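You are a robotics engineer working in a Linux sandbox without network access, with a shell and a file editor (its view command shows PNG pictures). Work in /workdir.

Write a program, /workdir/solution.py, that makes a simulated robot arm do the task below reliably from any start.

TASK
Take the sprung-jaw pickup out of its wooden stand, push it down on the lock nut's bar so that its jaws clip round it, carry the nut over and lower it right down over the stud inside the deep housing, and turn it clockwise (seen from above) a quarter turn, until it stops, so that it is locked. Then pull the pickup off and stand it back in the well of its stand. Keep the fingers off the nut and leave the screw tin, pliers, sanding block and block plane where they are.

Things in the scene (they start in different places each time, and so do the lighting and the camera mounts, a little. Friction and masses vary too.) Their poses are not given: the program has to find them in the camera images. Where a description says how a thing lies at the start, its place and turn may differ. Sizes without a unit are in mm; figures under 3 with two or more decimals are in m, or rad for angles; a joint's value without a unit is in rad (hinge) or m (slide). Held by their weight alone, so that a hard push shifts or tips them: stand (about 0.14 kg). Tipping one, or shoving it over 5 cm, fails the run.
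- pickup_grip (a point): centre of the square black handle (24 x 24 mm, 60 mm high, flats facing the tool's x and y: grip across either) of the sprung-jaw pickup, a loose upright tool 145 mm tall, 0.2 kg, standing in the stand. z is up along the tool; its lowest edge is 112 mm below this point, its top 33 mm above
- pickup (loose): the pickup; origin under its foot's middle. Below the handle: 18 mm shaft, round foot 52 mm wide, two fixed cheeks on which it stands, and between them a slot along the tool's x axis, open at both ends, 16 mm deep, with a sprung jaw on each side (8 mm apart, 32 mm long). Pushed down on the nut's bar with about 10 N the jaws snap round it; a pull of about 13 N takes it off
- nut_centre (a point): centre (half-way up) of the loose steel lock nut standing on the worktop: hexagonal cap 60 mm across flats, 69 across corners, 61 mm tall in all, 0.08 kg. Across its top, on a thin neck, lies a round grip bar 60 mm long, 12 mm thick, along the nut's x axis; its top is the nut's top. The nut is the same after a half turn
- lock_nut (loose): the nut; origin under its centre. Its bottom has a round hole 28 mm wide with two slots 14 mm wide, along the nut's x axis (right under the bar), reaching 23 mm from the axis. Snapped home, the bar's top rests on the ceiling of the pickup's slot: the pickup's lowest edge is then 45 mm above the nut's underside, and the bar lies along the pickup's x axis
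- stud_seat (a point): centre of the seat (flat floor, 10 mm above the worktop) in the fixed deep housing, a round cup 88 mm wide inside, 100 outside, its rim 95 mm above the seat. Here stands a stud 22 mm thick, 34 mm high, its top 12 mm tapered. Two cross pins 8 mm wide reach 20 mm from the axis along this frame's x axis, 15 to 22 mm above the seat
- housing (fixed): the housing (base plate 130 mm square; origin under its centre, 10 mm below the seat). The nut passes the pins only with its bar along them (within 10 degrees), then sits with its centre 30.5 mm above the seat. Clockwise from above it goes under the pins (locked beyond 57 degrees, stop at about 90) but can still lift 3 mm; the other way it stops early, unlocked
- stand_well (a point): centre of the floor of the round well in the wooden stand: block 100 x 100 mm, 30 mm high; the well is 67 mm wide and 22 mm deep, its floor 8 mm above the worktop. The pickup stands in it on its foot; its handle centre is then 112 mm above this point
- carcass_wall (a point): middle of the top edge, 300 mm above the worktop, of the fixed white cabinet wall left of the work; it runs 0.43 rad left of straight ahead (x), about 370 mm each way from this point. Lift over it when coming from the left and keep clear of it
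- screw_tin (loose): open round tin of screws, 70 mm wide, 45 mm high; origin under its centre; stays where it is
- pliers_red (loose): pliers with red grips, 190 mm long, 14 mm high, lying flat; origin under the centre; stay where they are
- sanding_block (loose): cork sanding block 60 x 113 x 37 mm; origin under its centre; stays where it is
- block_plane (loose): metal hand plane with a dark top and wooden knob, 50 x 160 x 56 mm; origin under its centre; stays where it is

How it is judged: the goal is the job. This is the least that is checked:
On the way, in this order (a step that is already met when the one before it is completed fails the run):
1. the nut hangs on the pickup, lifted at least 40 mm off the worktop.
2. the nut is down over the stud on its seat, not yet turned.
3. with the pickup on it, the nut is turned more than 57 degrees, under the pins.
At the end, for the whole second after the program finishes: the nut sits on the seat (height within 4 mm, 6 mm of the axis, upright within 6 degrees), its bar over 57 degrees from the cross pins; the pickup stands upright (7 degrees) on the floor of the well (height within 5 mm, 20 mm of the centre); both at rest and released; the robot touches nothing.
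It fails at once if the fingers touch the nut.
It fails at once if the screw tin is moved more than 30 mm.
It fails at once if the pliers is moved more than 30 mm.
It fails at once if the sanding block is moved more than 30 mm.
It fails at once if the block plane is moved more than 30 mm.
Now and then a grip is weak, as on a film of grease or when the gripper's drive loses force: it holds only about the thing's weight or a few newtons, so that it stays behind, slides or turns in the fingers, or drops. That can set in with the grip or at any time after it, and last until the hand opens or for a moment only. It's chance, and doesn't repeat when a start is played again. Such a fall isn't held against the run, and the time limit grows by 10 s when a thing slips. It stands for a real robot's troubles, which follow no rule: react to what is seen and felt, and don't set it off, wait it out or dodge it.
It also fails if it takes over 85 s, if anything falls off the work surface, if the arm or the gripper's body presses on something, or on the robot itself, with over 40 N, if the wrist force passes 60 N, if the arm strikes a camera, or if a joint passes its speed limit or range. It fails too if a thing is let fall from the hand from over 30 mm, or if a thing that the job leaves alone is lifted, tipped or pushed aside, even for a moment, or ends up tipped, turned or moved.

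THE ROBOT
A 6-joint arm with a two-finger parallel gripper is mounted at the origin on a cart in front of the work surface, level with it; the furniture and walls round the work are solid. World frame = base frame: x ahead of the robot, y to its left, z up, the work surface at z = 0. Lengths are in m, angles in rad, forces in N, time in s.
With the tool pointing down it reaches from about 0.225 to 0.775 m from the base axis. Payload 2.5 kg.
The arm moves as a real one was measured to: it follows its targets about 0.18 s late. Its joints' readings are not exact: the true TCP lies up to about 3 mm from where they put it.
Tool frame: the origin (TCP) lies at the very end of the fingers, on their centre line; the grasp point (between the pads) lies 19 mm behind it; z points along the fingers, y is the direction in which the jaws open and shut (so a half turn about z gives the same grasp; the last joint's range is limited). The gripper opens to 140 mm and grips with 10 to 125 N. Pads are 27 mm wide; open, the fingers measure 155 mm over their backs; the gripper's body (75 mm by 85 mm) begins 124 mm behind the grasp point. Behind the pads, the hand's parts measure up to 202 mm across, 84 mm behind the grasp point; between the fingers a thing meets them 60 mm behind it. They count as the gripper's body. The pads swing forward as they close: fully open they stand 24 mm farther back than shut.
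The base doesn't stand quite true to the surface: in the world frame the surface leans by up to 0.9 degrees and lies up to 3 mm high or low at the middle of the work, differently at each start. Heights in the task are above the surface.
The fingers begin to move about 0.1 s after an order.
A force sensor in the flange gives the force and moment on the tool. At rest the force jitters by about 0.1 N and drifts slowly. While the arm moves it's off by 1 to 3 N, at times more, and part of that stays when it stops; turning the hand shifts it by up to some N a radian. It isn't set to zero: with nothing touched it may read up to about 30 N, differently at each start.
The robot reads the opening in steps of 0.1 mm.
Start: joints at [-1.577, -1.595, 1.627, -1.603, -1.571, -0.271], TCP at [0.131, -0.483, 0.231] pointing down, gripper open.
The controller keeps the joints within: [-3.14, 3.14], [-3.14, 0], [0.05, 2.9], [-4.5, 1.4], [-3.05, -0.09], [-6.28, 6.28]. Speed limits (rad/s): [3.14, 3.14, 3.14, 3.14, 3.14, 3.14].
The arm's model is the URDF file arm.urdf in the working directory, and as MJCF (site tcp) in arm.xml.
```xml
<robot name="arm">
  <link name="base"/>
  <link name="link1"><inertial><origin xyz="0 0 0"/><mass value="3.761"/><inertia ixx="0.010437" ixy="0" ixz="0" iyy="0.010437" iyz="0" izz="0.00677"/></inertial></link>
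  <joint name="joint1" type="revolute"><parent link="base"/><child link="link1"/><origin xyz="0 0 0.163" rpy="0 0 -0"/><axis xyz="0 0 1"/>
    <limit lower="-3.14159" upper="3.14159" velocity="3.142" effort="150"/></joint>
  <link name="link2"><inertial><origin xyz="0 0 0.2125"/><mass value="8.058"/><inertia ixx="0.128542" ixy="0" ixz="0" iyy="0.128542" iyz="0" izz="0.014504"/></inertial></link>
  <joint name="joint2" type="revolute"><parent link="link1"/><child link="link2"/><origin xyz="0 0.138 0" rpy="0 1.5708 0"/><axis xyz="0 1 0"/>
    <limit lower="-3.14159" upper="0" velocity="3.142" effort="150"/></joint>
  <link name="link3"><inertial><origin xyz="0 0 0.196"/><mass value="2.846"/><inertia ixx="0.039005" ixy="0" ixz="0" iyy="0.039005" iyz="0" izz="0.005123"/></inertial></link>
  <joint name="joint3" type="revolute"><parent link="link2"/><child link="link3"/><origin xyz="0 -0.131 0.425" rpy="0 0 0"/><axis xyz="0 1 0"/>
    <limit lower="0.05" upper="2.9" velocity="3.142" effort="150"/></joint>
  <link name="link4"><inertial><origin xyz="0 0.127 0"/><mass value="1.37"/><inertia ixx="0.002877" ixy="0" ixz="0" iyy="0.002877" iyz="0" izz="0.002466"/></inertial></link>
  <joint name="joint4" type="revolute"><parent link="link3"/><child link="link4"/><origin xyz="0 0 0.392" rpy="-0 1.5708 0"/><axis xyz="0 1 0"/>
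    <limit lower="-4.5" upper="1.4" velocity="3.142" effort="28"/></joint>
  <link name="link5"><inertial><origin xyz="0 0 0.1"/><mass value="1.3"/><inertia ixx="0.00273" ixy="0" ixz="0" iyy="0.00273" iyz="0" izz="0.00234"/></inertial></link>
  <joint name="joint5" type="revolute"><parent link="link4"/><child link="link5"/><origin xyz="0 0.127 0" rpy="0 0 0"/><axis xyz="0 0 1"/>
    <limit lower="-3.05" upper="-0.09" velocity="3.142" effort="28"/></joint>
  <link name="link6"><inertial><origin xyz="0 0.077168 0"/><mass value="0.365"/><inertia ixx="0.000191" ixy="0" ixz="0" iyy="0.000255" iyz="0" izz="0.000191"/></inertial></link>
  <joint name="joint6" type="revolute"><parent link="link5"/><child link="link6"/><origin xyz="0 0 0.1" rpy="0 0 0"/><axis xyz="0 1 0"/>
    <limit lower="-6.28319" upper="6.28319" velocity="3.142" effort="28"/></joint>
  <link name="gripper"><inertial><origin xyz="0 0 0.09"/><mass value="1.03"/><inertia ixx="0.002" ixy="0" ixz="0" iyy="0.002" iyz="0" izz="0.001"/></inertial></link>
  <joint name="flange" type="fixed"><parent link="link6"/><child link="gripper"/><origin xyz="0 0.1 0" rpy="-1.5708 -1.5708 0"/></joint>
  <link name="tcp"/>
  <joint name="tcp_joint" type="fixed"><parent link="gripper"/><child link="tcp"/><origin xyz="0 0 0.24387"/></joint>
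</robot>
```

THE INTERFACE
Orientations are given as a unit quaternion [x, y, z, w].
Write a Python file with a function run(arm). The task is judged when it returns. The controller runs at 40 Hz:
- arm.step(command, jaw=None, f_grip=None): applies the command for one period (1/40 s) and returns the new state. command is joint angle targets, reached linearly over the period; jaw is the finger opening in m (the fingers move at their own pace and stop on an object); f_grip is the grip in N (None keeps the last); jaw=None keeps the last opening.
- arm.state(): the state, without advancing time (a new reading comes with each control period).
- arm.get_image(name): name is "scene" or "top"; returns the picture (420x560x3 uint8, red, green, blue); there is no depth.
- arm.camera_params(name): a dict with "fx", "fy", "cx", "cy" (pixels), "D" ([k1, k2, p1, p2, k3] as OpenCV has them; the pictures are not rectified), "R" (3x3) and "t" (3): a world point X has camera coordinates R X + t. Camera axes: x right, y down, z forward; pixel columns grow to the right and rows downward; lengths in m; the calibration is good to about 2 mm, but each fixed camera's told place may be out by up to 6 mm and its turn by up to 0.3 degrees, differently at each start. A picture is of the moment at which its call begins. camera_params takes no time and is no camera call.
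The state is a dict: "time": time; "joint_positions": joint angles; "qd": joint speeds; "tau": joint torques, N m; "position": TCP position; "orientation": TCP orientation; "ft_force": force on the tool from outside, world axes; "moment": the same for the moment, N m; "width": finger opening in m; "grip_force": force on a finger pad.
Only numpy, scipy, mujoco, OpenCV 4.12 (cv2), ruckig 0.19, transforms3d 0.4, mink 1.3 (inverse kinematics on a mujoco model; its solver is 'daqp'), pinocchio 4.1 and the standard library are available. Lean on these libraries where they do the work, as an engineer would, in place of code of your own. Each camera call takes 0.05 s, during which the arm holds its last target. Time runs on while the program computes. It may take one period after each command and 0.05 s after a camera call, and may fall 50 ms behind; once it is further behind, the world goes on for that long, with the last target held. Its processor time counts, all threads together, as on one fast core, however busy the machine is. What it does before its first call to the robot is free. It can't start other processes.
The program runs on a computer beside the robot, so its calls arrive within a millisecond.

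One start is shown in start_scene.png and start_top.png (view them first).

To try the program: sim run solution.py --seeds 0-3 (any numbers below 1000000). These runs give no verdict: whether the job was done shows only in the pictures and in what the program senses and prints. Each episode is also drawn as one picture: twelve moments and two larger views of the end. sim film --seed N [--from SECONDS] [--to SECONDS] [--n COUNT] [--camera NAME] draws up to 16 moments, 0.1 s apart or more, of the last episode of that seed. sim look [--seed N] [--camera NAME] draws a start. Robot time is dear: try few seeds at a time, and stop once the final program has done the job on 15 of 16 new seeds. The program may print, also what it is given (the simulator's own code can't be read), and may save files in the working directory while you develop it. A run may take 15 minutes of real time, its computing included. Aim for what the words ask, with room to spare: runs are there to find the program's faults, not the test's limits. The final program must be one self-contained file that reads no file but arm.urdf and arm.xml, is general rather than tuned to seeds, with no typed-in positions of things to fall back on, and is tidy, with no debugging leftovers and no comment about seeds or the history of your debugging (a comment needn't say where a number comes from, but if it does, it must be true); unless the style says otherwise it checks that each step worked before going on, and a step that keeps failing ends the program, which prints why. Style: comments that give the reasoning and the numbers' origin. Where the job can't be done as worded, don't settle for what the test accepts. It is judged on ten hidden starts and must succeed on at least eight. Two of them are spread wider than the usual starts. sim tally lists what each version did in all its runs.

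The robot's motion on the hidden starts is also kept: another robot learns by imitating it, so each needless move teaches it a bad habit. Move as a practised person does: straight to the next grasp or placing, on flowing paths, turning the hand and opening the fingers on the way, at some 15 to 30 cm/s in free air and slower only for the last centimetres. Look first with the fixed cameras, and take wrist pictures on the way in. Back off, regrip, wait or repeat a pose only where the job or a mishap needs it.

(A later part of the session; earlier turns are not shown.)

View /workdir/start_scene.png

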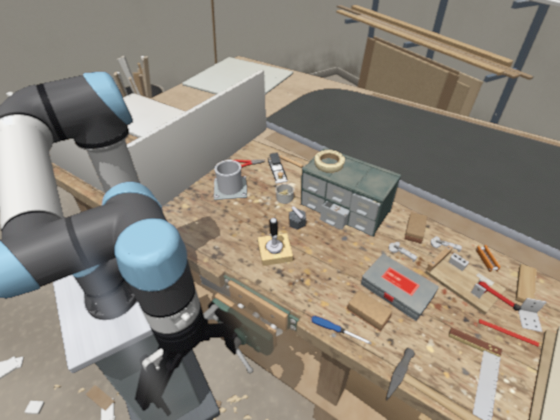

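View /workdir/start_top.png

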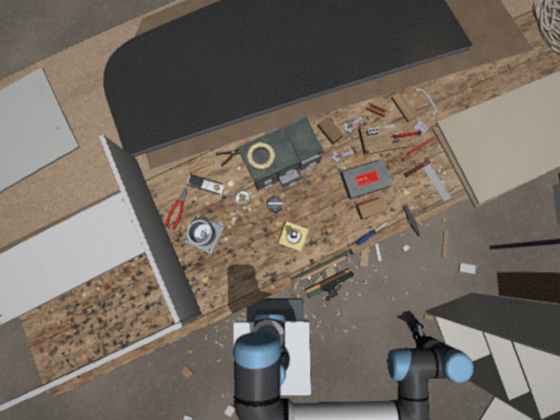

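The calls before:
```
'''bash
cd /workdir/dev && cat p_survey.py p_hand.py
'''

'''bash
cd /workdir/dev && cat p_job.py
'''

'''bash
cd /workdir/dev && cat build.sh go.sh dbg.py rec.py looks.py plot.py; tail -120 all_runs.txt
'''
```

```text


# ---------------------------------------------------------------- the first look
Sighting = namedtuple("Sighting", "xy yaw trust")  # one thing as fitted in one camera
HANDLE_YAWS = np.radians(np.arange(-45, 45, 7.5))     # the square handle repeats every quarter turn


def sight_things(camera, picture, housing, stand, nut, reach):
    """Fit the models in one picture, starting from the searched (x, y, yaw) of each.

    Returns a Sighting per thing, and the misfit for each of HANDLE_YAWS.
    """
    def upright(shape):
        return lambda p: [shape.at([*p[:2], 0], p[2])]

    def stand_with_pickup(p, yaw=0.0):
        return [STAND.at([*p[:2], 0], p[2]), PICKUP_SUNK.at([*(p[:2] + p[3:]), WELL_FLOOR], yaw)]

    def sight(model, start, steps, others):
        distance = np.linalg.norm(start[:2] - camera.centre[:2])
        in_front = [b for b in others if np.linalg.norm(b[2][:2] - camera.centre[:2]) < distance]
        p, score, patch = locate(camera, picture, model, start, steps, reach, in_front)
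        shown = np.average(patch.visible, weights=patch.silhouette(model(p)))
        DEBUG('scores', score, shown)
        return p, max(shown * min(score / 0.35, 1), 0.1) ** 2, patch

    cup, cup_trust, _ = sight(upright(HOUSING), housing, [0.001, 0.001, 0.02], [])
    block, block_trust, patch = sight(stand_with_pickup, np.r_[stand, 0, 0], [0.001, 0.001, 0.02, 0.001, 0.001],
                                      upright(HOUSING)(cup))
    cap, cap_trust, _ = sight(upright(NUT), nut, [0.001, 0.001, 0.04], upright(HOUSING)(cup) + stand_with_pickup(block))
    seen = {"housing": Sighting(cup[:2], cup[2], cup_trust), "stand": Sighting(block[:2], block[2], block_trust),
            "pickup": Sighting(block[:2] + block[3:], 0.0, block_trust), "nut": Sighting(cap[:2], cap[2], cap_trust)}
    return seen, np.array([patch.misfit(stand_with_pickup(block, yaw)) for yaw in HANDLE_YAWS])


def pin_yaw(camera, picture, centre, plate_yaw):
    """The pins run along one of the plate's two axes: the one on which the seat looks less even.

    They are faint, so a tie goes to the axis nearer to straight ahead; if that is wrong, touch tells.
    """
    def unevenness(yaw):
        x, y = np.meshgrid(np.r_[-0.022:-0.014:5j, 0.014:0.022:5j], np.linspace(-0.009, 0.009, 9))
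        points = np.dstack([x, y, np.full_like(x, SEAT + 0.02)]) @ rot_z(yaw).T + centre
        grey = cv2.remap(picture[..., 1], camera.project(points).astype(np.float32), None, cv2.INTER_LINEAR)
        return sum(np.abs(np.diff(half.mean(1), 2)).mean() for half in np.hsplit(grey, 2))

    yaw = nearest(plate_yaw, 0, QUARTER)
    DEBUG('pins', unevenness(yaw + QUARTER) / unevenness(yaw))
    return yaw + QUARTER if unevenness(yaw + QUARTER) > 1.3 * unevenness(yaw) else yaw


class Layout:
    """Where everything stands, from the two fixed cameras, and those cameras' corrected poses."""
    # Height of the middle of each thing's outline: there a fit depends least on the worktop's lean.
    SIGHTED_AT = {"housing": 0.06, "stand": 0.025, "pickup": 0.08, "nut": 0.04}

    def __init__(self, arm):
        self.cameras = {name: Camera(arm.camera_params(name)) for name in ("top", "scene")}
        # The top camera is five times as noisy as the other, so three of its pictures are averaged.
        pictures = {"top": np.mean([arm.get_image("top") for _ in range(3)], 0, dtype=np.float32),
                    "scene": arm.get_image("scene").astype(np.float32)}
        housing = find_housing(self.cameras, pictures)
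        stand = find_stand(self.cameras, pictures, [(housing, 0.1)])
        nut = find_nut(self.cameras, pictures, [(housing, 0.08), (stand, 0.06)])

        # The search placed things by the top picture; in the other they may lie several pixels away.
        top, top_misfit = sight_things(self.cameras["top"], pictures["top"], housing, stand, nut, 1)
        scene, scene_misfit = sight_things(self.cameras["scene"], pictures["scene"], housing, stand, nut, 6)
        self.place = self.adjust(top, scene)
        self.yaw = {}
        for thing in top:
            difference = scene[thing].yaw - top[thing].yaw
            self.yaw[thing] = top[thing].yaw + (scene[thing].trust * difference / 2 if abs(difference) < 0.1 else 0)
        self.yaw["housing"] = pin_yaw(self.cameras["top"], pictures["top"], self.place["housing"], self.yaw["housing"])
        # The handle is only 7 pixels wide, so its turn is rough (10 to 20 degrees); the closing pads square it up.
        misfit = top_misfit + scene_misfit
        self.yaw["pickup"] = HANDLE_YAWS[np.argmin(2 * misfit + np.roll(misfit, 1) + np.roll(misfit, -1))]

        # The scene as it looks without the pickup, to tell its grey from grey that was always there.
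        pickup = [PICKUP.at(self.place["pickup"] + WELL_FLOOR * UP, self.yaw["pickup"])]
        patch = Patch(self.cameras["scene"], pictures["scene"], pickup)
        self.background = pictures["scene"]
        self.background[patch.window][patch.silhouette(pickup) > 0.05] = np.median(patch.picture, (0, 1))

    def adjust(self, top, scene):
        """One least-squares fit of the things' places, the worktop's plane and both cameras' errors.

        This leaves a shift of a few mm common to everything, but gets the things right relative
        to each other and to the cameras, which is what the later looks at the hand need.
        """
        heights = np.array(list(self.SIGHTED_AT.values()))
        xy = {name: np.array([seen[thing].xy for thing in self.SIGHTED_AT])
              for name, seen in (("top", top), ("scene", scene))}
        pixels = {name: self.cameras[name].project(np.c_[xy[name], heights]) for name in xy}
        trust = np.array([[scene[thing].trust] for thing in self.SIGHTED_AT])
        # Spreads of about half the task's limits: 6 mm and 0.3 degrees per camera, 3 mm and 0.9 degrees.
        spread = np.r_[np.tile([0.003] * 3 + [0.0025] * 3, 2), 0.0017, 0.007, 0.007]

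        def unpack(v):
            errors = v[:15] * spread
            cameras = {name: Camera(self.cameras[name].params, e) for name, e in zip(xy, errors[:12].reshape(2, 6))}
            places = xy["top"] + 0.001 * v[15:].reshape(-1, 2)
            return cameras, np.c_[places, errors[12] + (places - places.mean(0)) @ errors[13:]], errors[13:]

        def residuals(v):
            cameras, places, slope = unpack(v)
            points = places + np.outer(heights, np.r_[-slope, 1])
            in_top, in_scene = ((cameras[n].project(points) - pixels[n]) / 0.2 for n in xy)  # fits: 0.2 pixels
            # In the slanting view things can hide each other, so a large error there counts for less.
            in_scene = trust * 3 * np.arcsinh(in_scene / 3)
            return np.r_[v[:15], in_top.ravel(), in_scene.ravel()]

        solution = least_squares(residuals, np.zeros(15 + 2 * len(heights)), method="lm", xtol=1e-3, ftol=1e-3)
        self.cameras, places, _ = unpack(solution.x)
        DEBUG('adjust', round(2 * solution.cost, 1), np.round(np.abs(solution.fun[15:]).max(), 1))
        return dict(zip(self.SIGHTED_AT, places))


# ---------------------------------------------------------------- moving the hand
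DT = 1 / 40
FREE_SPEED = 0.28
OPEN = 0.064              # leaves 15 mm each side of the handle even across its corners
GRIP = 50.0
FLANGE_TO_TCP = 0.24387   # arm.xml
# Measured on this arm: its 0.18 s of lateness is a dead time followed by a first-order lag. Against
# something hard the force grows by 9 to 15 N per mm, so each mm/s of speed adds about 1.3 N to the
# peak before a stop takes effect; the speeds near contact follow from that.
DEAD_STEPS = 4
LAG = 0.08


class Axes:
    """Jerk-limited motion of some coordinates along a straight line; the goal may change on the way."""

    def __init__(self, count):
        self.generator, self.input, self.output = Ruckig(count, DT), InputParameter(count), OutputParameter(count)
        self.input.synchronization = Synchronization.Phase

    def advance(self, motion, goal, limits, end_speed=0.0):
        """Move `motion` (rows: position, speed, acceleration) on by a period. True once at the goal."""
        i, o = self.input, self.output
        i.current_position, i.current_velocity, i.current_acceleration = motion.tolist()
        i.target_position, i.target_velocity = goal, [end_speed] * len(goal)
        i.max_velocity, i.max_acceleration, i.max_jerk = limits
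        result = self.generator.update(i, o)
        motion[:] = o.new_position, o.new_velocity, o.new_acceleration
        return result == Result.Finished


class Hand:
    """The gripper, pointing down, commanded by x, y, yaw and z."""

    def __init__(self, arm):
        self.arm = arm
        self.state = arm.state()
        model = mujoco.MjModel.from_xml_path("arm.xml")
        self.joints = mink.Configuration(model, np.array(self.state["joint_positions"]))
        self.task = mink.FrameTask("tcp", "site", position_cost=1.0, orientation_cost=0.3, lm_damping=1e-3)
        # Two solver steps make one period, so this allows 2.4 of the joints' 3.14 rad/s.
        self.limits = [mink.ConfigurationLimit(model),
                       mink.VelocityLimit(model, {f"joint{k}": 1.2 for k in range(1, 7)})]
        self.motion = np.zeros((3, 4))  # commanded pose, speed and acceleration
        self.motion[0] = *self.position[:2], self.measured_yaw(), self.position[2]
        self.level, self.vertical = Axes(3), Axes(1)
        self.jaw, self.holding = OPEN, False
        self.wrenches = deque(maxlen=2)
        self.heights = deque([self.z] * DEAD_STEPS)
        self.free_z = self.z  # where the hand would be by now if nothing were in its way

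    @property
    def xy(self):
        return self.motion[0, :2].copy()

    @property
    def yaw(self):
        return self.motion[0, 2]

    @property
    def z(self):
        return self.motion[0, 3]

    @property
    def position(self):
        """The measured TCP; xy, yaw and z are the commanded one."""
        return np.array(self.state["position"])

    @property
    def weak(self):
        """A sound grip reads within a few N of GRIP; those seen to slip read 8 to 22 N."""
        return self.holding and self.state["grip_force"] < 0.6 * GRIP

    def measured_yaw(self):
        x_axis = Rotation.from_quat(self.state["orientation"]).apply([1, 0, 0])
        return nearest(np.arctan2(x_axis[1], x_axis[0]), self.yaw, 2 * np.pi)

    def wrench(self, smooth=False):
        """Force and moment. The sensor is not zeroed, so only changes mean anything."""
        return np.mean(self.wrenches, 0) if smooth else self.wrenches[-1]

    def tick(self):
        """Send the commanded pose for one period."""
        rotation = mink.SO3.from_matrix(rot_z(self.yaw) @ np.diag([1.0, -1.0, -1.0]))
        self.task.set_target(mink.SE3.from_rotation_and_translation(rotation, np.r_[self.xy, self.z]))
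        for _ in range(2):
            velocity = mink.solve_ik(self.joints, [self.task], DT, "daqp", 1e-9, limits=self.limits)
            self.joints.integrate_inplace(velocity, DT)
        self.state = self.arm.step(self.joints.q, jaw=self.jaw, f_grip=GRIP)
        self.wrenches.append(np.r_[self.state["ft_force"], self.state["moment"]])
        self.heights.append(self.z)
        self.free_z += (self.heights.popleft() - self.free_z) * DT / (LAG + DT)
        if self.holding and self.state["width"] < HANDLE_WIDTH - 0.005:
            self.holding = False
            raise Dropped("the pickup slid out of the fingers")

    def drift(self, velocity):
        """One period at a given velocity; at contact speeds the arm's own lag is smoothing enough."""
        self.motion[0] += np.multiply(velocity, DT)
        self.motion[1], self.motion[2] = velocity, 0
        self.tick()

    def wait(self, seconds):
        for _ in range(round(seconds / DT)):
            self.drift(np.zeros(4))

    def travel(self, xy, yaw, z, over=None, speed=FREE_SPEED, end_speed=0.0):
        """Go to a pose in one sweep: to the height `over`, across, and down, with the corners rounded.

        `end_speed` is the vertical speed on arrival, so that the next move follows without a stop.
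        """
        start, crossing = self.motion[0, :3].tolist(), over is None
        way = np.abs(xy - self.xy) + 1e-4
        share = np.maximum(way / np.linalg.norm(way), 0.2)  # limits are per axis, `speed` is along the line
        level_limits = [*(share * speed), 1.6], [*(share * 1.0), 5.0], [*(share * 6.0), 30.0]
        vertical_limits = [min(speed, 0.22)], [1.0], [6.0]
        forces, was_weak = deque(maxlen=8), self.weak
        while True:
            # Setting off sideways is gradual: by the time the hand is up it has gone some 25 mm.
            crossing = crossing or self.z > over - 0.04
            left = np.linalg.norm(xy - self.xy) + 0.03 * abs(yaw - self.yaw)
            landing = over is None or (crossing and left < 0.015)
            there = self.level.advance(self.motion[:, :3], [*xy, yaw] if crossing else start, level_limits)
            down = self.vertical.advance(self.motion[:, 3:], [z if landing else over], vertical_limits,
                                         end_speed if landing else 0.0)
            self.tick()
            if self.weak and not was_weak:
                self.wait(0.25)  # a pickup that falls from a still hand has the best chance to land upright
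                raise Weakened("the grip weakened")
            # In free air the force reading changes by a few N in these 0.2 s.
            forces.append(self.wrench()[:3])
            change = forces[-1] - forces[0]
            if (change[2] > 12 and self.motion[1, 3] < 0) or np.linalg.norm(change[:2]) > 12:
                self.motion[0, [0, 1, 3]] = self.position + 0.002 * UP
                self.wait(0.25)
                raise Mishap("bumped into something")
            if landing and down and (there or end_speed):
                return

    def rise(self, z, speed=FREE_SPEED, end_speed=0.0):
        """Go straight up or down."""
        self.travel(self.xy, self.yaw, z, speed=speed, end_speed=end_speed)

    def close(self):
        """Shut the fingers and return the width at which they stopped."""
        self.wait(0.1)  # with the fingers' own 0.1 s, time for the arm to arrive
        self.jaw = 0.0
        self.wait(0.15)
        for _ in range(20):
            width = self.state["width"]
            self.wait(DT)
            if abs(self.state["width"] - width) < 0.0002:
                break
        return self.state["width"]

    def open(self, width=OPEN):
        """Returns once the fingers have begun to part; the arm's lateness gives them time to finish."""
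        self.jaw, self.holding = width, False
        self.wait(0.15)

    @staticmethod
    def give_way(change, reach, dead_band):
        """Level velocity that yields to a sideways push on a point `reach` below the TCP.

        The push is read from the moment, whose 0.01 N m of noise means only 0.03 N at this lever.
        The hanging nut swings aside at 0.2 N, so light pushes get a high gain, up to 3 mm/s; beyond
        that the gain is low, to keep stiff contacts steady despite the arm's lateness.
        """
        push = np.array([-change[4], change[3]]) / (FLANGE_TO_TCP + reach)
        size = np.linalg.norm(push) + 1e-9
        beyond = max(size - dead_band, 0)
        return push / size * (min(0.03 * beyond, 0.003) + min(0.001 * beyond, 0.006))

    def press(self, z_end, reach, rule):
        """Feel the way down, yielding sideways. `rule(z, force)` gives the speed and the force to stop at.

        Returns the TCP's height at that force, or None if `z_end` came first.
        """
        zero = self.wrench(smooth=True)
        while self.z > z_end:
            change = self.wrench() - zero
            speed, limit = rule(self.z, change[2])
            if change[2] > limit:
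                self.motion[0, 3], self.motion[1] = self.free_z, 0  # take back the travel not yet made
                return self.position[2]
            if abs(change[2]) < 1.5 and np.abs(change[3:5]).max() < 0.1:
                zero[2] += 0.1 * change[2]  # untouched: follow the force's drift
            self.drift([*self.give_way(change, reach, 0.12), 0, -speed * np.clip(1.3 - change[2] / limit, 0.3, 1)])
        self.motion[1] = 0
        return None
```

```text


# ---------------------------------------------------------------- where the held pickup is
class Foot:
    """Kalman filter for the place of the held pickup's foot, in the cameras' frame.

    The state is the shift from the arm's frame to the cameras' (x, y, z; z includes how deep the
    handle sits in the fingers) and the tool's offset along and across the pads, which turns with the hand.
    """

    def __init__(self, hand):
        self.hand = hand
        self.x = np.zeros(5)
        self.covariance = np.diag([0.0035, 0.0035, 0, 0, 0]) ** 2  # what the two-camera fit leaves
        self.last = self.at_stand = None

    @staticmethod
    def jacobian(yaw):
        return np.c_[np.eye(3), rot_z(yaw)[:, :2]]

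    def offset(self, yaw):
        """From the TCP to the foot."""
        return self.jacobian(yaw) @ self.x - HANG * UP

    def place(self):
        return self.hand.position + self.offset(self.hand.measured_yaw())

    def height_for(self, foot_z):
        """The TCP's height that puts the foot at `foot_z`."""
        return foot_z - self.offset(0)[2]

    def doubt(self, spreads):
        self.covariance = self.covariance + np.diag(np.square(spreads))

    def slid(self, down=0.0, spread=0.008):
        """The handle has moved in the fingers by about `down`, and may have pivoted."""
        self.x = self.x - [0, 0, down, 0, 0]
        self.doubt([0, 0, spread, 0.003, 0])
        self.at_stand = None

    def observe(self, directions, place, noise):
        """The foot is at `place` as far as the rows of `directions` can tell."""
        # Allow the arm's and cameras' errors to change by 0.5 mm per 100 mm travelled.
        self.doubt(np.r_[np.full(3, 0.005 * np.linalg.norm(self.hand.position - self.last)), 0, 0])
        self.last = self.hand.position
        h = directions @ self.jacobian(self.hand.measured_yaw())
        surprise = directions @ (place - self.place())

        def weight():
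            return np.linalg.inv(h @ self.covariance @ h.T + noise ** 2 * np.eye(len(h)))

        if surprise @ weight() @ surprise > 3.2 ** 2:  # too much for those errors, so a slip
            DEBUG('    surprise')
            self.slid()
        gain = self.covariance @ h.T @ weight()
        self.x = self.x + gain @ surprise
        self.covariance = self.covariance - gain @ h @ self.covariance

    def gripped(self, place):
        """Closing, the fingers centre the tool between them but leave it as it stands along the pads."""
        keep = np.array([1, 1, 0, 0, 0])
        self.x, self.covariance = self.x * keep, self.covariance * np.outer(keep, keep)
        self.doubt([0, 0, 0.01, 0.005, 0.0007])
        self.last, self.at_stand = self.hand.position, None
        self.observe(rot_z(self.hand.yaw).T[[0, 2]], place, 0.001)

    def note_stand(self):
        self.at_stand = self.x, self.covariance, self.last

    def return_to_stand(self):
        """The arm's and cameras' errors repeat with place, so with the same grip the old estimate holds there."""
        if self.at_stand:
            self.x, self.covariance, self.last = self.at_stand
        self.doubt([0, 0, 0.001, 0.002, 0])  # the work may have shifted the tool a little between the pads


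# ---------------------------------------------------------------- the job
MARGIN = 0.016       # carried things pass this far above obstacles
DEPTH_ERROR = 0.005  # touches come within 3 mm of the expected height unless something is amiss
PERCHED = 0.056      # height of the pickup over the nut's underside when its jaws just meet the bar (felt)
TRIES = 5


def rise_above_trend(angles, moments):
    """How far the twisting moment lies above the curve through its earlier readings (angles in degrees).

    The sprung jaws make the stop soft (about 0.015 N m a degree), and turning the hand can shift the
    sensor's zero by nearly as much, but smoothly; so the stop shows only as a knee.
    """
    angles, moments = np.array(angles), np.array(moments)
    earlier = (angles < angles[-1] - 7) & (angles > angles[-1] - 60)
    span = np.ptp(angles[earlier]) if earlier.any() else 0
    if span < 8:
        return moments[-2:].mean() - moments[0]
    trend = np.polyfit(angles[earlier], moments[earlier], 2 if span > 30 else 1)
    return moments[-2:].mean() - np.polyval(trend, angles[-1])


class Job:
    """The steps, and what is known to have been achieved, so that work can resume after a mishap."""

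    def __init__(self, arm):
        self.arm = arm
        layout = Layout(arm)
        self.camera, self.background = layout.cameras["scene"], layout.background
        self.hand = Hand(arm)
        self.foot = Foot(self.hand)
        place, yaw = layout.place, layout.yaw
        self.well, self.stand_yaw = place["stand"] + WELL_FLOOR * UP, yaw["stand"]
        self.seat, self.pin_yaw = place["housing"] + SEAT * UP, yaw["housing"]
        self.nut, self.nut_yaw = place["nut"], yaw["nut"]
        self.rest = place["pickup"] + WELL_FLOOR * UP  # where the pickup stands; None while it does not
        self.grasp_yaw = yaw["pickup"]
        self.slot = None       # angle from the hand's x axis to the slot: 0 or a quarter turn, once seen
        self.entry_yaw = None  # the hand's yaw when the nut went down over the pins
        self.slipped = False   # the handle has moved far in the fingers: regrip when next it stands
        self.perched = False   # the pickup stands on the bar, perhaps not clipped
        self.clipped = self.seated = self.stop_felt = self.locked = self.done = False
        DEBUG({k: (np.round(place[k] * 1e3, 1).tolist(), round(yaw[k] * 57.3)) for k in place})

    def run(self):
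        failures = Counter()
        while not self.done:
            step = self.next_step()
            try:
                DEBUG(round(self.hand.state["time"], 2), step.__name__)
                step()
            except Mishap as mishap:
                print(f"{step.__name__}: {mishap}")
                failures[step] += 1
                if failures[step] == TRIES:
                    raise Failure(f"{step.__name__} keeps failing: {mishap}") from None
                if isinstance(mishap, Dropped):
                    self.rest = None

    def next_step(self):
        standing = self.rest is not None
        if not self.hand.holding:
            return self.grasp if standing else self.find_pickup
        if standing and (self.slipped or self.hand.weak):
            return self.regrip
        if self.locked:
            return self.pull_off if self.clipped else self.put_back
        if self.seated:
            return self.turn
        return self.insert if self.clipped else self.clip_on

    # ------------------------------------------------------------ looking
    def picture(self):
        self.hand.state = self.arm.state()
        return self.arm.get_image("scene")

    def look(self, picture):
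        """Correct the held pickup's place from a scene picture. Returns how far it has slid down, if far."""
        camera, foot, yaw = self.camera, self.foot.place(), self.hand.measured_yaw()
        slot_yaw = yaw + (self.slot or 0.0)
        shift, score = match_pickup(camera, picture, self.background, foot, slot_yaw, self.clipped)
        down = camera.project(foot - 0.001 * UP) - camera.project(foot)
        slide = 0.001 * (shift @ down) / (down @ down)
        DEBUG('  look', shift, score, 'slide', round(slide * 1e3, 1))
        if score < 0.55:
            return 0.0  # not to be made out; touch still guards the placing
        if slide > 0.012 or slide < -0.017:  # 3 pixels are within the errors, and the match tends to sit high
            self.foot.slid(slide, 0.004)
            self.slipped = True
            return slide

        def carried(p, turn=0.0):
            """With the nut on, it is the nut's place that counts; p[2] lets the pickup sit off its middle."""
            if not self.clipped:
                return [PICKUP_BELOW_HAND.at([*p, foot[2]], slot_yaw + turn)]
            return [NUT.at([*p[:2], foot[2] - SNAPPED], slot_yaw),
                    PICKUP_BELOW_HAND.at([*p[:2], foot[2]] + p[2] * rot_z(slot_yaw)[:, 0], slot_yaw)]

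        start = (foot + camera.level_shift(foot, shift + [0, 0.6]))[:2]
        start = np.r_[start, 0] if self.clipped else start
        steps = np.full(len(start), 0.001)
        # A nut still on the worktop is drawn too, or its grey would pass for the pickup's.
        behind = [] if self.clipped or self.locked else [NUT.at(self.nut, self.nut_yaw)]
        patch = Patch(camera, picture, carried(start), hidden_by=[FINGERS.at(foot, yaw)])
        p = patch.fit(lambda q: behind + carried(q), start, steps, 9)
        if self.slot is None:
            # The cheeks peep out under the foot by two pixels, which gives a preference of 0.4 or more.
            # In doubt the slot is taken to lie along the pads; if that is wrong, the push on the bar tells.
            other = patch.fit(lambda q: carried(q, QUARTER), p, steps, 5)
            between = (p + other) / 2
            DEBUG('  slot', patch.preference(carried(between), carried(between, QUARTER)))
            across = patch.preference(carried(between), carried(between, QUARTER)) < -0.15
            self.slot, p = (QUARTER, other) if across else (0.0, p)
        ray = foot - camera.centre  # one camera fixes only the line of sight
        self.foot.observe(np.c_[np.eye(2), -ray[:2] / ray[2]], np.r_[p[:2], foot[2]], 0.0013)
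        DEBUG('    innovation', np.round((p[:2] - foot[:2]) * 1e3, 1), np.round(p[2:] * 1e3, 1), 'state', np.round(self.foot.x * 1e3, 1))
        return 0.0

    def nut_hangs(self, picture):
        """Over the housing the hanging nut's outline scores about 0.6, and under 0.3 without it."""
        foot, yaw = self.foot.place(), self.hand.measured_yaw() + self.slot
        nut = [NUT.at(foot - SNAPPED * UP, yaw)]
        DEBUG('  nut', Patch(self.camera, picture, nut, 7, [PICKUP_BELOW_HAND.at(foot, yaw)]).match(nut, 3)[1])
        return Patch(self.camera, picture, nut, 7, [PICKUP_BELOW_HAND.at(foot, yaw)]).match(nut, 3)[1] > 0.33

    def refit(self, shape, place, yaw):
        """Back off and find a thing on the worktop again, as a failed placing may have shifted it."""
        self.hand.rise(self.foot.height_for(place[2] + 0.11))
        self.hand.wait(0.15)
        held = [PICKUP.at(self.foot.place(), self.hand.yaw)]
        p, score, _ = locate(self.camera, self.picture(), lambda p: [shape.at([*p[:2], place[2]], p[2])],
                             [*place[:2], yaw], [0.001, 0.001, 0.03], 6, held)
        DEBUG('  refit', np.round((p[:2] - place[:2]) * 1e3, 1), np.degrees(p[2] - yaw), score)
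        return (np.r_[p[:2], place[2]], p[2]) if score > 0.3 else (place, yaw)

    def standing_near(self, place, reach):
        """Where the released pickup stands upright, at the height of `place` and near it; else None."""
        picture, yaw = self.picture(), self.hand.yaw + (self.slot or 0.0)
        shift, score = match_pickup(self.camera, picture, self.background, place, yaw, False, reach, 0.0)
        start = place + self.camera.level_shift(place, shift)
        p, outline, patch = locate(self.camera, picture, lambda p: [PICKUP_SUNK.at([*p, place[2]], yaw)],
                                   start[:2], [0.001, 0.001], 2)
        found = np.r_[p, place[2]]
        handle, foot = (np.median(patch.picture[patch.silhouette([shape.at(found, yaw)]) > 0.8, 1])
                        for shape in (HANDLE, Shape(FOOT_PART)))
        DEBUG('  standing', np.round((found - place) * 1e3, 1), score, outline, handle, foot)
        return found if outline > 0.25 and handle < 0.7 * foot else None

    # ------------------------------------------------------------ moves shared by the steps
    def carry(self, place, yaw, over=None, **pace):
        """Take the foot to `place`, crossing with it at the height `over`."""
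        tcp = place - self.foot.offset(yaw)
        self.hand.travel(tcp[:2], yaw, tcp[2], over and self.foot.height_for(over), **pace)

    def cross(self, place, yaw, over, **pace):
        """Carry across; if the grip falters on the way, see how far the pickup slid before going on."""
        for _ in range(TRIES):
            try:
                return self.carry(place, yaw, over, **pace)
            except Weakened:
                print("the grip weakened on the way")
                self.foot.slid()
                self.look(self.picture())
        raise Mishap("the grip keeps weakening")

    def approach(self, place, yaw, speed, end_speed):
        """The quick part of a descent. If the grip falters, the slow, felt part takes over at once."""
        with suppress(Weakened):
            self.carry(place, yaw, speed=speed, end_speed=-end_speed)

    def crossing_height(self, goal):
        """Foot height that clears the nut (the tools lying about are lower), and the housing if in the way."""
        path = np.linspace(self.foot.place()[:2], goal[:2], 30)
        if np.linalg.norm(path - self.seat[:2], axis=1).min() < 0.09:  # both radii and 14 mm to spare
            return self.seat[2] - SEAT + RIM + MARGIN
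        return self.nut[2] + NUT_TOP + MARGIN

    def stands_at(self, height):
        self.rest = np.r_[self.foot.place()[:2], height]

    def lift_off(self, height):
        """Lift straight up and look. If the grip does not hold, stand the pickup down again for a new one."""
        hand = self.hand
        try:
            hand.rise(self.foot.height_for(self.rest[2] + height), 0.15, end_speed=0.06)
            if self.look(self.picture()) <= 0 and not hand.weak:
                self.rest = None
                return
        except Weakened:
            pass
        hand.press(self.foot.height_for(self.rest[2]) - 0.004, HANG, lambda z, force: (0.025, 4))
        self.slipped = True
        raise Mishap("the grip did not hold the pickup")

    def close_on_handle(self):
        hand = self.hand
        width = hand.close()
        DEBUG('  width', width * 1e3, hand.state["grip_force"])
        if width < HANDLE_WIDTH - 0.003:
            raise Dropped("the fingers shut on nothing")
        if width > HANDLE_WIDTH + 0.003:
            hand.open()
            self.grasp_yaw = hand.yaw - QUARTER / 2
            raise Mishap("caught the handle by its corners")
        hand.holding, self.slipped = True, False
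        self.foot.gripped(self.rest)

    # ------------------------------------------------------------ the steps
    def grasp(self):
        """Grip the middle of the standing pickup's handle, coming from above."""
        self.hand.travel(self.rest[:2] - self.foot.x[:2], self.grasp_yaw, self.rest[2] + HANG,
                         over=self.rest[2] + PICKUP_TOP + 0.025)
        self.close_on_handle()

    def regrip(self):
        """Take a new grip on the spot. The fingers part only a little, so the pickup cannot topple off the bar."""
        self.stands_at(self.rest[2])
        self.hand.open(0.04)
        self.hand.rise(self.rest[2] + HANG)
        self.close_on_handle()

    def find_pickup(self):
        """After losing the pickup, look for it standing on whatever is below the hand."""
        hand, below = self.hand, self.foot.place()
        hand.open(OPEN + 0.016)  # wider, as it may lean on the nut's bar
        in_housing = np.linalg.norm(below[:2] - self.seat[:2]) < 0.04
        if in_housing:
            place = self.seat + (SNAPPED if self.seated else PERCHED) * UP  # else midway between seat and pins
        elif np.linalg.norm(below[:2] - self.well[:2]) < 0.03:
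            place = self.well
        else:
            place = np.r_[below[:2], self.nut[2] + SNAPPED * self.clipped]
        hand.rise(max(hand.z, place[2] + PICKUP_TOP + 0.04))
        hand.wait(0.3)
        found = self.standing_near(place, 8 if in_housing else 20)
        if found is None:
            raise Failure("the pickup has fallen over, and it can only be gripped standing")
        # In the housing the stud centres it, and what the picture shows beyond that is height or lean.
        self.rest, self.grasp_yaw, self.perched = place if in_housing else found, hand.yaw, False

    def clip_on(self):
        """Push the pickup down on the nut's bar until the bar meets the slot's ceiling."""
        hand, foot = self.hand, self.foot
        if self.rest is not None and not self.perched:
            from_well = np.linalg.norm(self.rest - self.well) < 0.02
            self.lift_off(0.052)
            if from_well:
                # If the closing fingers pushed the stand aside, the well is still within its 7 mm of play.
                gap = self.well[:2] - foot.place()[:2]
                self.well[:2] -= gap * max(1 - 0.007 / (np.linalg.norm(gap) + 1e-9), 0)
                foot.note_stand()
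        self.slot = self.slot or 0.0
        was_perched, self.perched, self.rest = self.perched, False, None
        if not was_perched:
            yaw = nearest(self.nut_yaw - self.slot, hand.yaw, np.pi)
            self.cross(self.nut + (NUT_TOP + 0.012) * UP, yaw, self.crossing_height(self.nut))
            self.look(self.picture())
            self.approach(self.nut + (NUT_TOP + 0.003) * UP, yaw, 0.06, 0.015)
        home = foot.height_for(self.nut[2] + SNAPPED)
        peak, snapped = 0.0, False

        def rule(z, force):
            """The jaws' force rises and falls away again about 5 mm before the bar is home."""
            nonlocal peak, snapped
            peak = max(peak, force)
            snapped = snapped or (peak > 4 and force < 0.4 * peak)
            return (0.008, 10) if snapped else (0.015 if z > home + 0.003 and not was_perched else 0.008, 20)

        z = hand.press(home - DEPTH_ERROR - 0.002, HANG, rule)
        DEBUG('  snap', z and (z - home) * 1e3, snapped, peak)
        if z is None and peak > 1.5:
            self.perched = self.slipped = True
            self.stands_at(self.nut[2] + PERCHED)
            raise Mishap("the handle slid up under the push")
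        # A perched pickup that will not go down had clipped on already.
        if z is None or not (snapped or was_perched or z < home + DEPTH_ERROR):
            if z is not None:
                self.slot = QUARTER - self.slot  # stopped short: most likely the cheeks lie across the bar
            self.nut, self.nut_yaw = self.refit(NUT, self.nut, self.nut_yaw)
            raise Mishap("the jaws missed the bar")
        foot.observe(UP[None], self.nut + SNAPPED * UP, 0.0005)
        self.stands_at(self.nut[2] + SNAPPED)
        self.clipped = True

    def insert(self):
        """Carry the nut over the housing and lower it past the pins onto the seat."""
        hand, foot = self.hand, self.foot
        if self.rest is not None:
            self.lift_off(0.045)
        yaw = nearest(self.pin_yaw - self.slot, hand.yaw, np.pi)
        on_seat = self.seat + SNAPPED * UP
        above_rim = on_seat + (RIM - SEAT + MARGIN) * UP
        self.cross(above_rim - MARGIN / 2 * UP, yaw, above_rim[2])
        picture = self.picture()
        self.look(picture)
        if not self.nut_hangs(picture):
            self.clipped = False
            raise Mishap("the nut is not on the pickup")
        self.approach(on_seat + 0.039 * UP, yaw, 0.15, 0.015)  # to 5 mm above the stud
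        home = foot.height_for(on_seat[2])

        def lower():
            """Slow and firm over the stud's taper and the pins' edges, gentle onto the seat."""
            return hand.press(home - 0.008, HANG + SNAPPED, lambda z, force:
                              (0.015, 16) if z > home + 0.016 else (0.025, 10) if z > home + 0.005 else (0.008, 5))

        z = lower()
        if z is not None and 0.014 < z - home < 0.028:  # on the pins' tops, 22 mm up
            print("the pins lie the other way")
            self.pin_yaw, yaw = self.pin_yaw + QUARTER, yaw + QUARTER
            swing = foot.offset(hand.yaw) - foot.offset(yaw)
            hand.rise(z + 0.004)
            hand.travel(hand.xy + swing[:2], yaw, hand.z)
            hand.wait(0.2)
            z = lower()
        DEBUG('  seat', z and (z - home) * 1e3, 'moved', np.round((hand.xy - (on_seat - foot.offset(yaw))[:2]) * 1e3, 1))
        if z is None:
            self.slipped = True  # it went on past the seat's height without force, so the handle slid
        elif z - home > 0.014:
            foot.doubt([0.003, 0.003, 0.003, 0, 0])
            raise Mishap(f"the nut stopped {(z - home) * 1000:.0f} mm above the seat")
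        else:
            foot.observe(UP[None], on_seat, 0.0005)
        self.stands_at(on_seat[2])
        self.seated, self.entry_yaw = True, yaw

    def turn(self):
        """Turn clockwise about the nut's axis until the stop is felt."""
        hand, foot = self.hand, self.foot
        hand.rise(foot.height_for(self.rest[2] + 0.001))  # off the seat, yet 2 mm clear of the pins
        hand.wait(0.1)
        zero, speed = hand.wrench(smooth=True), 0.0
        angles, moments = [], []
        while True:
            angle = np.degrees(self.entry_yaw - hand.measured_yaw())
            angles.append(angle)
            moments.append(hand.wrench()[5])
            # Slowing down leaves a bump in the moment as well, so short of 89 degrees only a real jam counts.
            self.stop_felt = rise_above_trend(angles, moments) > (0.045 if angle > 89 else 0.3)
            if self.stop_felt or angle > 99:
                break
            to_go = max(hand.yaw - (self.entry_yaw - np.radians(82)), 0)  # brake at 3 rad/s2 to a creep there
            speed = min(speed + 4.0 * DT, 1.3, np.sqrt(0.25 ** 2 + 2 * 3.0 * to_go))
            swing = (foot.offset(hand.yaw) - foot.offset(hand.yaw - speed * DT))[:2] / DT
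            hand.drift([*(swing + hand.give_way(hand.wrench() - zero, HANG + SNAPPED, 0.8)), -speed, 0])
        DEBUG('  turned', angle, self.stop_felt)
        if angle < 80:
            hand.travel(hand.xy, self.entry_yaw, hand.z)  # turn back, to lift the nut out and start again
            self.seated = False
            raise Mishap(f"the nut jammed after {angle:.0f} degrees")
        # Unwind the jaws, or they bind and wrench at the nut when pulled off.
        hand.travel(hand.xy, self.entry_yaw - np.radians(min(angle - 3, 92)), hand.z)
        if hand.state["width"] > HANDLE_WIDTH + 0.002:
            self.slipped = True
            raise Mishap("the handle turned in the fingers")
        self.locked = True

    def pull_off(self):
        """Pull straight up. Only a locked nut resists and then lets go, so the force also proves the lock."""
        hand = self.hand
        zero, start, forces = hand.wrench(smooth=True), hand.z, []
        while hand.z < start + 0.022:  # 3 mm of play, 11 mm until the jaws are off, and the arm's lateness
            hand.drift([*hand.give_way(hand.wrench() - zero, HANG, 1.0), 0, 0.03])
            forces.append(hand.wrench()[2])
        DEBUG('  pull', np.median(forces[-3:]) - min(forces))
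        if np.median(forces[-3:]) - min(forces) < 3.5:  # 5.5 N or more is usual
            if hand.weak:
                self.slipped = True
                raise Mishap("the handle slid under the pull")
            self.lift_off(RIM - SEAT + MARGIN)  # if the handle slides all the same, this finds out
            if self.nut_hangs(self.picture()):
                self.seated = self.locked = False
                raise Mishap("the nut was not locked and came up too")
        self.clipped, self.rest = False, None
        self.foot.return_to_stand()

    def put_back(self):
        """Stand the pickup in the well, let go and check that it stands."""
        hand, foot = self.hand, self.foot
        if self.rest is not None:
            self.lift_off(RIM - SEAT - SNAPPED + 0.03)  # enough to be seen, even out of the housing
        mouth = self.well + (STAND_TOP - WELL_FLOOR) * UP
        self.cross(mouth + 0.02 * UP, hand.yaw, self.crossing_height(self.well), end_speed=-0.05)
        self.look(self.picture())
        self.approach(mouth + 0.003 * UP, hand.yaw, 0.08, 0.03)
        home = foot.height_for(self.well[2])
        z = hand.press(home - 0.008, HANG, lambda z, force: (0.03, 5) if z > home + 0.005 else (0.01, 3))
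        DEBUG('  well', z and (z - home) * 1e3)
        if z is not None and z > home + DEPTH_ERROR:  # the foot's disc would rest on the edge 6 mm up
            stand, self.stand_yaw = self.refit(STAND, self.well - WELL_FLOOR * UP, self.stand_yaw)
            self.well = stand + WELL_FLOOR * UP
            foot.slid(min(z - home, 0.012) / 2, 0.004)
            raise Mishap("the pickup stopped short of the well's floor")
        hand.open()
        hand.rise(self.well[2] + PICKUP_TOP + 0.03)
        hand.wait(0.1)
        found = self.standing_near(self.well, 3)
        if found is None or np.linalg.norm(found - self.well) > 0.014:  # the play, and as much again for errors
            raise Mishap("the pickup does not stand in the well")
        self.done = True


def run(arm):
    try:
        Job(arm).run()
    except Failure as failure:
        print(f"Stopped: {failure}")
```

```text
cd /workdir/dev
{ cat p_head.py; cat p_vision.py p_survey.py p_hand.py p_job.py; } > full.py
cat full.py dbg.py rec.py > try.py
cd /workdir; sim run ${2:-dev/try.py} --seeds $1 > /tmp/last.txt; cat /tmp/last.txt >> /workdir/dev/all_runs.txt
grep -vE "scores|^    (housing|stand|nut) [0-9]|printed|drawn" /tmp/last.txt | sed 's/(forces smoothed.*limit)//'
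def DEBUG(*a): print(*[round(float(x),3) if isinstance(x,(float,np.floating)) else x for x in a])
import pickle as _pk, os as _os, traceback as _tb, json as _js
_INJ=None; _NOW={}
_D=DEBUG
def DEBUG(*a):
    if len(a)==2 and isinstance(a[1],str): _NOW.setdefault(a[1],a[0])
    _D(*a)
class _Rec:
    def __init__(s,a): s.a=a; s.log=[]; s.imgs=[]; s.t0=None; s.over=False; s.j=.0238; s.st=None; s.on=False
    def step(s,q,jaw=None,f_grip=None):
        I=_INJ; s.on=False
        if I and 'step' in I and not s.over and s.st and I['step'] in _NOW and s.st['time']>=_NOW[I['step']]+I['t']:
            if s.t0 is None: s.t0=s.st['time']; print('   [inject]',I,round(s.t0,2))
            elif s.st['time']>s.t0+.2: s.j+=np.clip((s.st['grip_force']-I['n'])*4e-6,-1e-5,2e-5)
            if jaw>.02 or s.st['time']>s.t0+I.get('d',99) or (s.st['time']>s.t0+.3 and s.st['grip_force']<.02 and I['n']>0 and s.zero>6): s.over=True
            else: jaw=s.j if I['n']>0 else .026; s.on=True
        st=s.st=s.a.step(q,jaw,f_grip); s.log.append(dict(st,cmd=np.array(q),jaw=jaw,f=f_grip))
        s.zero=getattr(s,'zero',0)+1 if st['grip_force']<.02 else 0
        return s.hide(st)
    def hide(s,st): return dict(st,grip_force=48.) if (s.on or s.t0 and st['time']<s.t0+_INJ.get('d',0)+.3) and _INJ.get('hide') else st
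    def state(s): return s.hide(s.a.state())
    def get_image(s,n):
        st=s.a.state(); im=s.a.get_image(n); s.imgs.append((n,st,im)); return im
    def camera_params(s,n): return s.a.camera_params(n)
_run=run
def run(arm):
    global _INJ
    for f in sorted(_os.listdir('/workdir/dev/queue')):
        try: _os.rename('/workdir/dev/queue/'+f,'/workdir/dev/taken/'+f)
        except OSError: continue
        _INJ=_js.load(open('/workdir/dev/taken/'+f)); print('   [spec]',_INJ); break
    if _INJ and 'code' in _INJ:
        _i=Job.__init__
        def init(self,a): _i(self,a); exec(_INJ['code'],globals(),{'self':self})
        Job.__init__=init
    r=_Rec(arm)
    try: _run(r)
    except BaseException: print(_tb.format_exc())
    try: r.get_image('top')
    except BaseException: pass
    k=0
    while True:
        try: f=open(f'/workdir/data/r{k:03d}.pkl','xb'); break
        except FileExistsError: k+=1
    _pk.dump(dict(log=r.log,imgs=r.imgs,p={n:arm.camera_params(n) for n in('top','scene')}),f); f.close()
    print('log',k)
import sys
from util import *
r=pickle.load(open(f'/workdir/data/r{int(sys.argv[1]):03d}.pkl','rb')); o=[]
for n,st,im in r['imgs'][4:]:
    if n!='scene': continue
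    X=st['position']+[0,0,-.085]; p=r['p'][n]; u,v=proj(p,X); s=(p['R']@X+p['t'])[2]*3.6
    c=cv2.warpAffine(im,np.array([[1/s,0,u-150/s],[0,1/s,v-150/s]]),(300,300),flags=cv2.INTER_LANCZOS4|cv2.WARP_INVERSE_MAP)
    cv2.putText(c,f"{st['time']:.2f}",(3,15),0,.5,(255,255,0)); o.append(c)
save('/tmp/a.png',grid(o,5))
import sys,mujoco
from util import *
from scipy.spatial.transform import Rotation as Ro
m=mujoco.MjModel.from_xml_path('/workdir/arm.xml'); d=mujoco.MjData(m)
def getlog(k):
    r=pickle.load(open(f'/workdir/data/r{k:03d}.pkl','rb')); L=r['log']; g=lambda n:np.array([s[n] for s in L])
    cp=[];cy=[]
    for s in L:
        d.qpos[:]=s['cmd']; mujoco.mj_kinematics(m,d); cp.append(d.site_xpos[0].copy()); R=d.site_xmat[0]; cy.append(np.arctan2(R[3],R[0]))
    R=Ro.from_quat(g('orientation')).as_matrix()
    return r,dict(t=g('time'),p=g('position'),cp=np.array(cp),F=g('ft_force'),M=g('moment'),w=g('width'),g=g('grip_force'),yaw=np.unwrap(np.arctan2(R[:,1,0],R[:,0,0])),cy=np.unwrap(cy),tau=g('tau'))
def panel(t,Y,title,W=1500,H=190):
    im=np.full((H,W,3),255,np.uint8); Y=np.array(Y,float).reshape(len(t),-1); lo,hi=Y.min(),Y.max(); pad=(hi-lo)*.05+1e-6; lo-=pad;hi+=pad
    X=60+(t-t[0])/(t[-1]-t[0])*(W-70); st=1 if t[-1]-t[0]>8 else .25
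    for tt in np.arange(np.ceil(t[0]/st)*st,t[-1],st):
        x=int(60+(tt-t[0])/(t[-1]-t[0])*(W-70)); cv2.line(im,(x,0),(x,H),(225,)*3); cv2.putText(im,f'{tt:g}',(x,H-3),0,.35,(0,0,0))
    for v in np.linspace(lo+pad,hi-pad,5):
        y=int(H-(v-lo)/(hi-lo)*H); cv2.line(im,(60,y),(W,y),(225,)*3); cv2.putText(im,f'{v:.4g}',(2,y+4),0,.38,(0,0,0))
    for y,c in zip(Y.T,[(220,0,0),(0,150,0),(0,0,220),(0,0,0)]):
        cv2.polylines(im,[np.rint(np.c_[X,H-(y-lo)/(hi-lo)*H]*16).astype(np.int32)],False,c,1,cv2.LINE_AA,4)
    cv2.putText(im,title,(70,14),0,.5,(0,0,0)); im[-1]=0; return im
if __name__=='__main__':
    r,L=getlog(int(sys.argv[1])); t0,t1=(float(a) for a in sys.argv[2:4]) if len(sys.argv)>2 else (0,999)
    s=(L['t']>=t0)&(L['t']<=t1); L={k:v[s] for k,v in L.items()}; t=L['t']
    sp=np.linalg.norm(np.gradient(L['p'],t,axis=0),axis=1)
    save('/tmp/p.png',np.vstack([panel(t,np.c_[L['p'][:,2],L['cp'][:,2]]*1e3,'z, cmd z'),panel(t,(L['p']-L['p'][0])[:,:2]*1e3,'xy'),panel(t,np.degrees(np.c_[L['yaw'],L['cy']]),'yaw',H=120),panel(t,L['F']-L['F'][0],'F',H=300),panel(t,L['M']-L['M'][0],'M',H=240),panel(t,np.c_[np.minimum(L['w']*1e3,70),L['g']],'width, grip',H=150),panel(t,sp*100,'speed',H=120)]))
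      pull 6.59
    18.75 put_back
      look [ 0 -1] 1.214 slide -4.8
        innovation [ 0.7 -4. ] [] state [-2.6 -1.3 -0.7 -2.7  0. ]
      well -0.393
      standing [-0.5 -1.4  0. ] 1.224 0.471 32.0 144.0
    log 20
seed 18: ran (26.04 s, 0.29 s of it while the program computed)
  peaks (forces smoothed over 0.04 s; joint_speed as a share of its limit): {'wrist_N': 10.19, 'joint_speed': 0.41}
  printed:
       [spec] {'step': 'clip_on', 't': 1.5, 'n': 1.5}
    housing 2.55 1.312
    stand 1.725 0.962
    nut 2.801 2.031
    scores 0.536 1.0
    scores 0.62 1.0
    scores 0.539 1.0
    scores 0.547 1.0
    scores 0.535 1.0
    scores 0.601 1.0
    adjust 4.2 0.8
    pins 0.354
    {'housing': ([456.1, 240.8, 0.9], 6), 'stand': ([632.2, -155.4, -0.8], -24), 'pickup': ([629.1, -155.2, -0.8], 8), 'nut': ([561.4, 81.7, 0.2], -22)}
    0.49 grasp
      width 23.088 48.692
    4.02 clip_on
    clip_on: the grip did not hold the pickup
    5.09 regrip
       [inject] {'step': 'clip_on', 't': 1.5, 'n': 1.5} 5.54
      width 23.088 48.927
    5.87 clip_on
      look [0 0] 1.576 slide 0.0
      slot 0.852
        innovation [ 0.4 -0.8] [] state [ 0.1 -0.7 -0.   0.  -0. ]
      look [ 0 -1] 1.498 slide -4.8
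        innovation [2.  2.7] [] state [ 1.8  0.   1.  -1.   0.1]
      snap -0.393 True 10.885
    9.99 insert
      look [ 0 -1] 1.196 slide -4.8
        innovation [0.3 0.7] [0.1] state [ 1.9  0.   1.4 -1.1  0.1]
      look [ 0 -1] 1.203 slide -4.4
        innovation [-0.2  1. ] [3.4] state [ 1.4  0.3  1.6 -0.8  0.1]
      nut 0.517
      seat -1.317 moved [-0.1  0. ]
    15.79 turn
      turned 89.234 True
    18.72 pull_off
      pull 7.067
    19.47 put_back
      look [ 0 -1] 1.577 slide -4.7
        innovation [1.7 2.2] [] state [ 1.5 -0.6  0.3 -1.7  0. ]
      well 0.589
      standing [-0.4 -0.2  0. ] 1.542 0.468 49.0 109.0
    log 21
seed 19: ran (33.93 s, 0.33 s of it while the program computed)
  peaks (forces smoothed over 0.04 s; joint_speed as a share of its limit): {'wrist_N': 21.56, 'joint_speed': 0.5}
  printed:
       [spec] {'step': 'clip_on', 't': 1.0, 'n': 1.5, 'hide': 1}
    housing 2.49 1.5
    stand 1.772 0.953
    nut 2.53 2.096
    scores 0.569 1.0
    scores 0.61 1.0
    scores 0.369 1.0
    scores 0.567 1.0
    scores 0.505 1.0
    scores 0.551 1.0
    adjust 10.3 1.3
    pins 0.291
    {'housing': ([557.2, 271.9, 1.3], 4), 'stand': ([501.9, -79.9, -1.8], -25), 'pickup': ([505.3, -78.0, -1.8], -30), 'nut': ([529.9, 87.3, -0.3], 15)}
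    0.53 grasp
      width 22.94 48.387
    3.88 clip_on
      look [0 0] 1.694 slide 0.0
      slot 0.167
        innovation [-1.4 -6. ] [] state [-2.2 -4.2 -0.7  0.4 -0.2]
       [inject] {'step': 'clip_on', 't': 1.0, 'n': 1.5, 'hide': 1} 4.9
      look [-1 -3] 1.331 slide -14.5
        surprise
        innovation [ 4.7 13.3] [] state [-3.3 -3.3 10.8  1.1 -0.1]
      snap 14.526 False 21.589
      refit [1.9 0.8] -4.731 0.336
    clip_on: the jaws missed the bar
    7.6 clip_on
      look [-1  5] 1.132 slide 23.6
      snap None False 5.187
    clip_on: the handle slid up under the push
    11.93 regrip
      width 22.496 48.513
    12.72 clip_on
      snap None True 4.803
    clip_on: the handle slid up under the push
    14.97 regrip
      width 22.496 48.64
    15.93 clip_on
      snap 10.665 False 20.535
        surprise
    16.3 insert
      look [-1 -2] 0.969 slide -9.8
        innovation [1.5 5.6] [6.] state [ -1.8  -3.2 -10.5   5.6  -0.2]
      look [-1 -1] 1.081 slide -4.9
        innovation [-1.3  3.8] [-2.5] state [-2.7 -2.3 -9.7  6.3 -0.1]
      nut 0.54
    the pins lie the other way
      seat 2.611 moved [-0.1 -0.8]
    24.05 turn
      turned 89.596 True
    26.93 pull_off
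      pull 6.577
    27.68 put_back
      look [-1 -2] 1.511 slide -9.6
        innovation [-1.6  6.8] [] state [ -3.3   0.2 -10.5  10.1  -0.1]
      well 0.61
      standing [-2.4 -5.7  0. ] 1.535 0.435 28.5 145.5
    log 23
seed 16 drawn, picture: /workdir/pics/film_37_16.png
seed 17 drawn, picture: /workdir/pics/film_37_17.png
seed 18 drawn, picture: /workdir/pics/film_37_18.png
seed 19 drawn, picture: /workdir/pics/film_37_19.png
4 run
```

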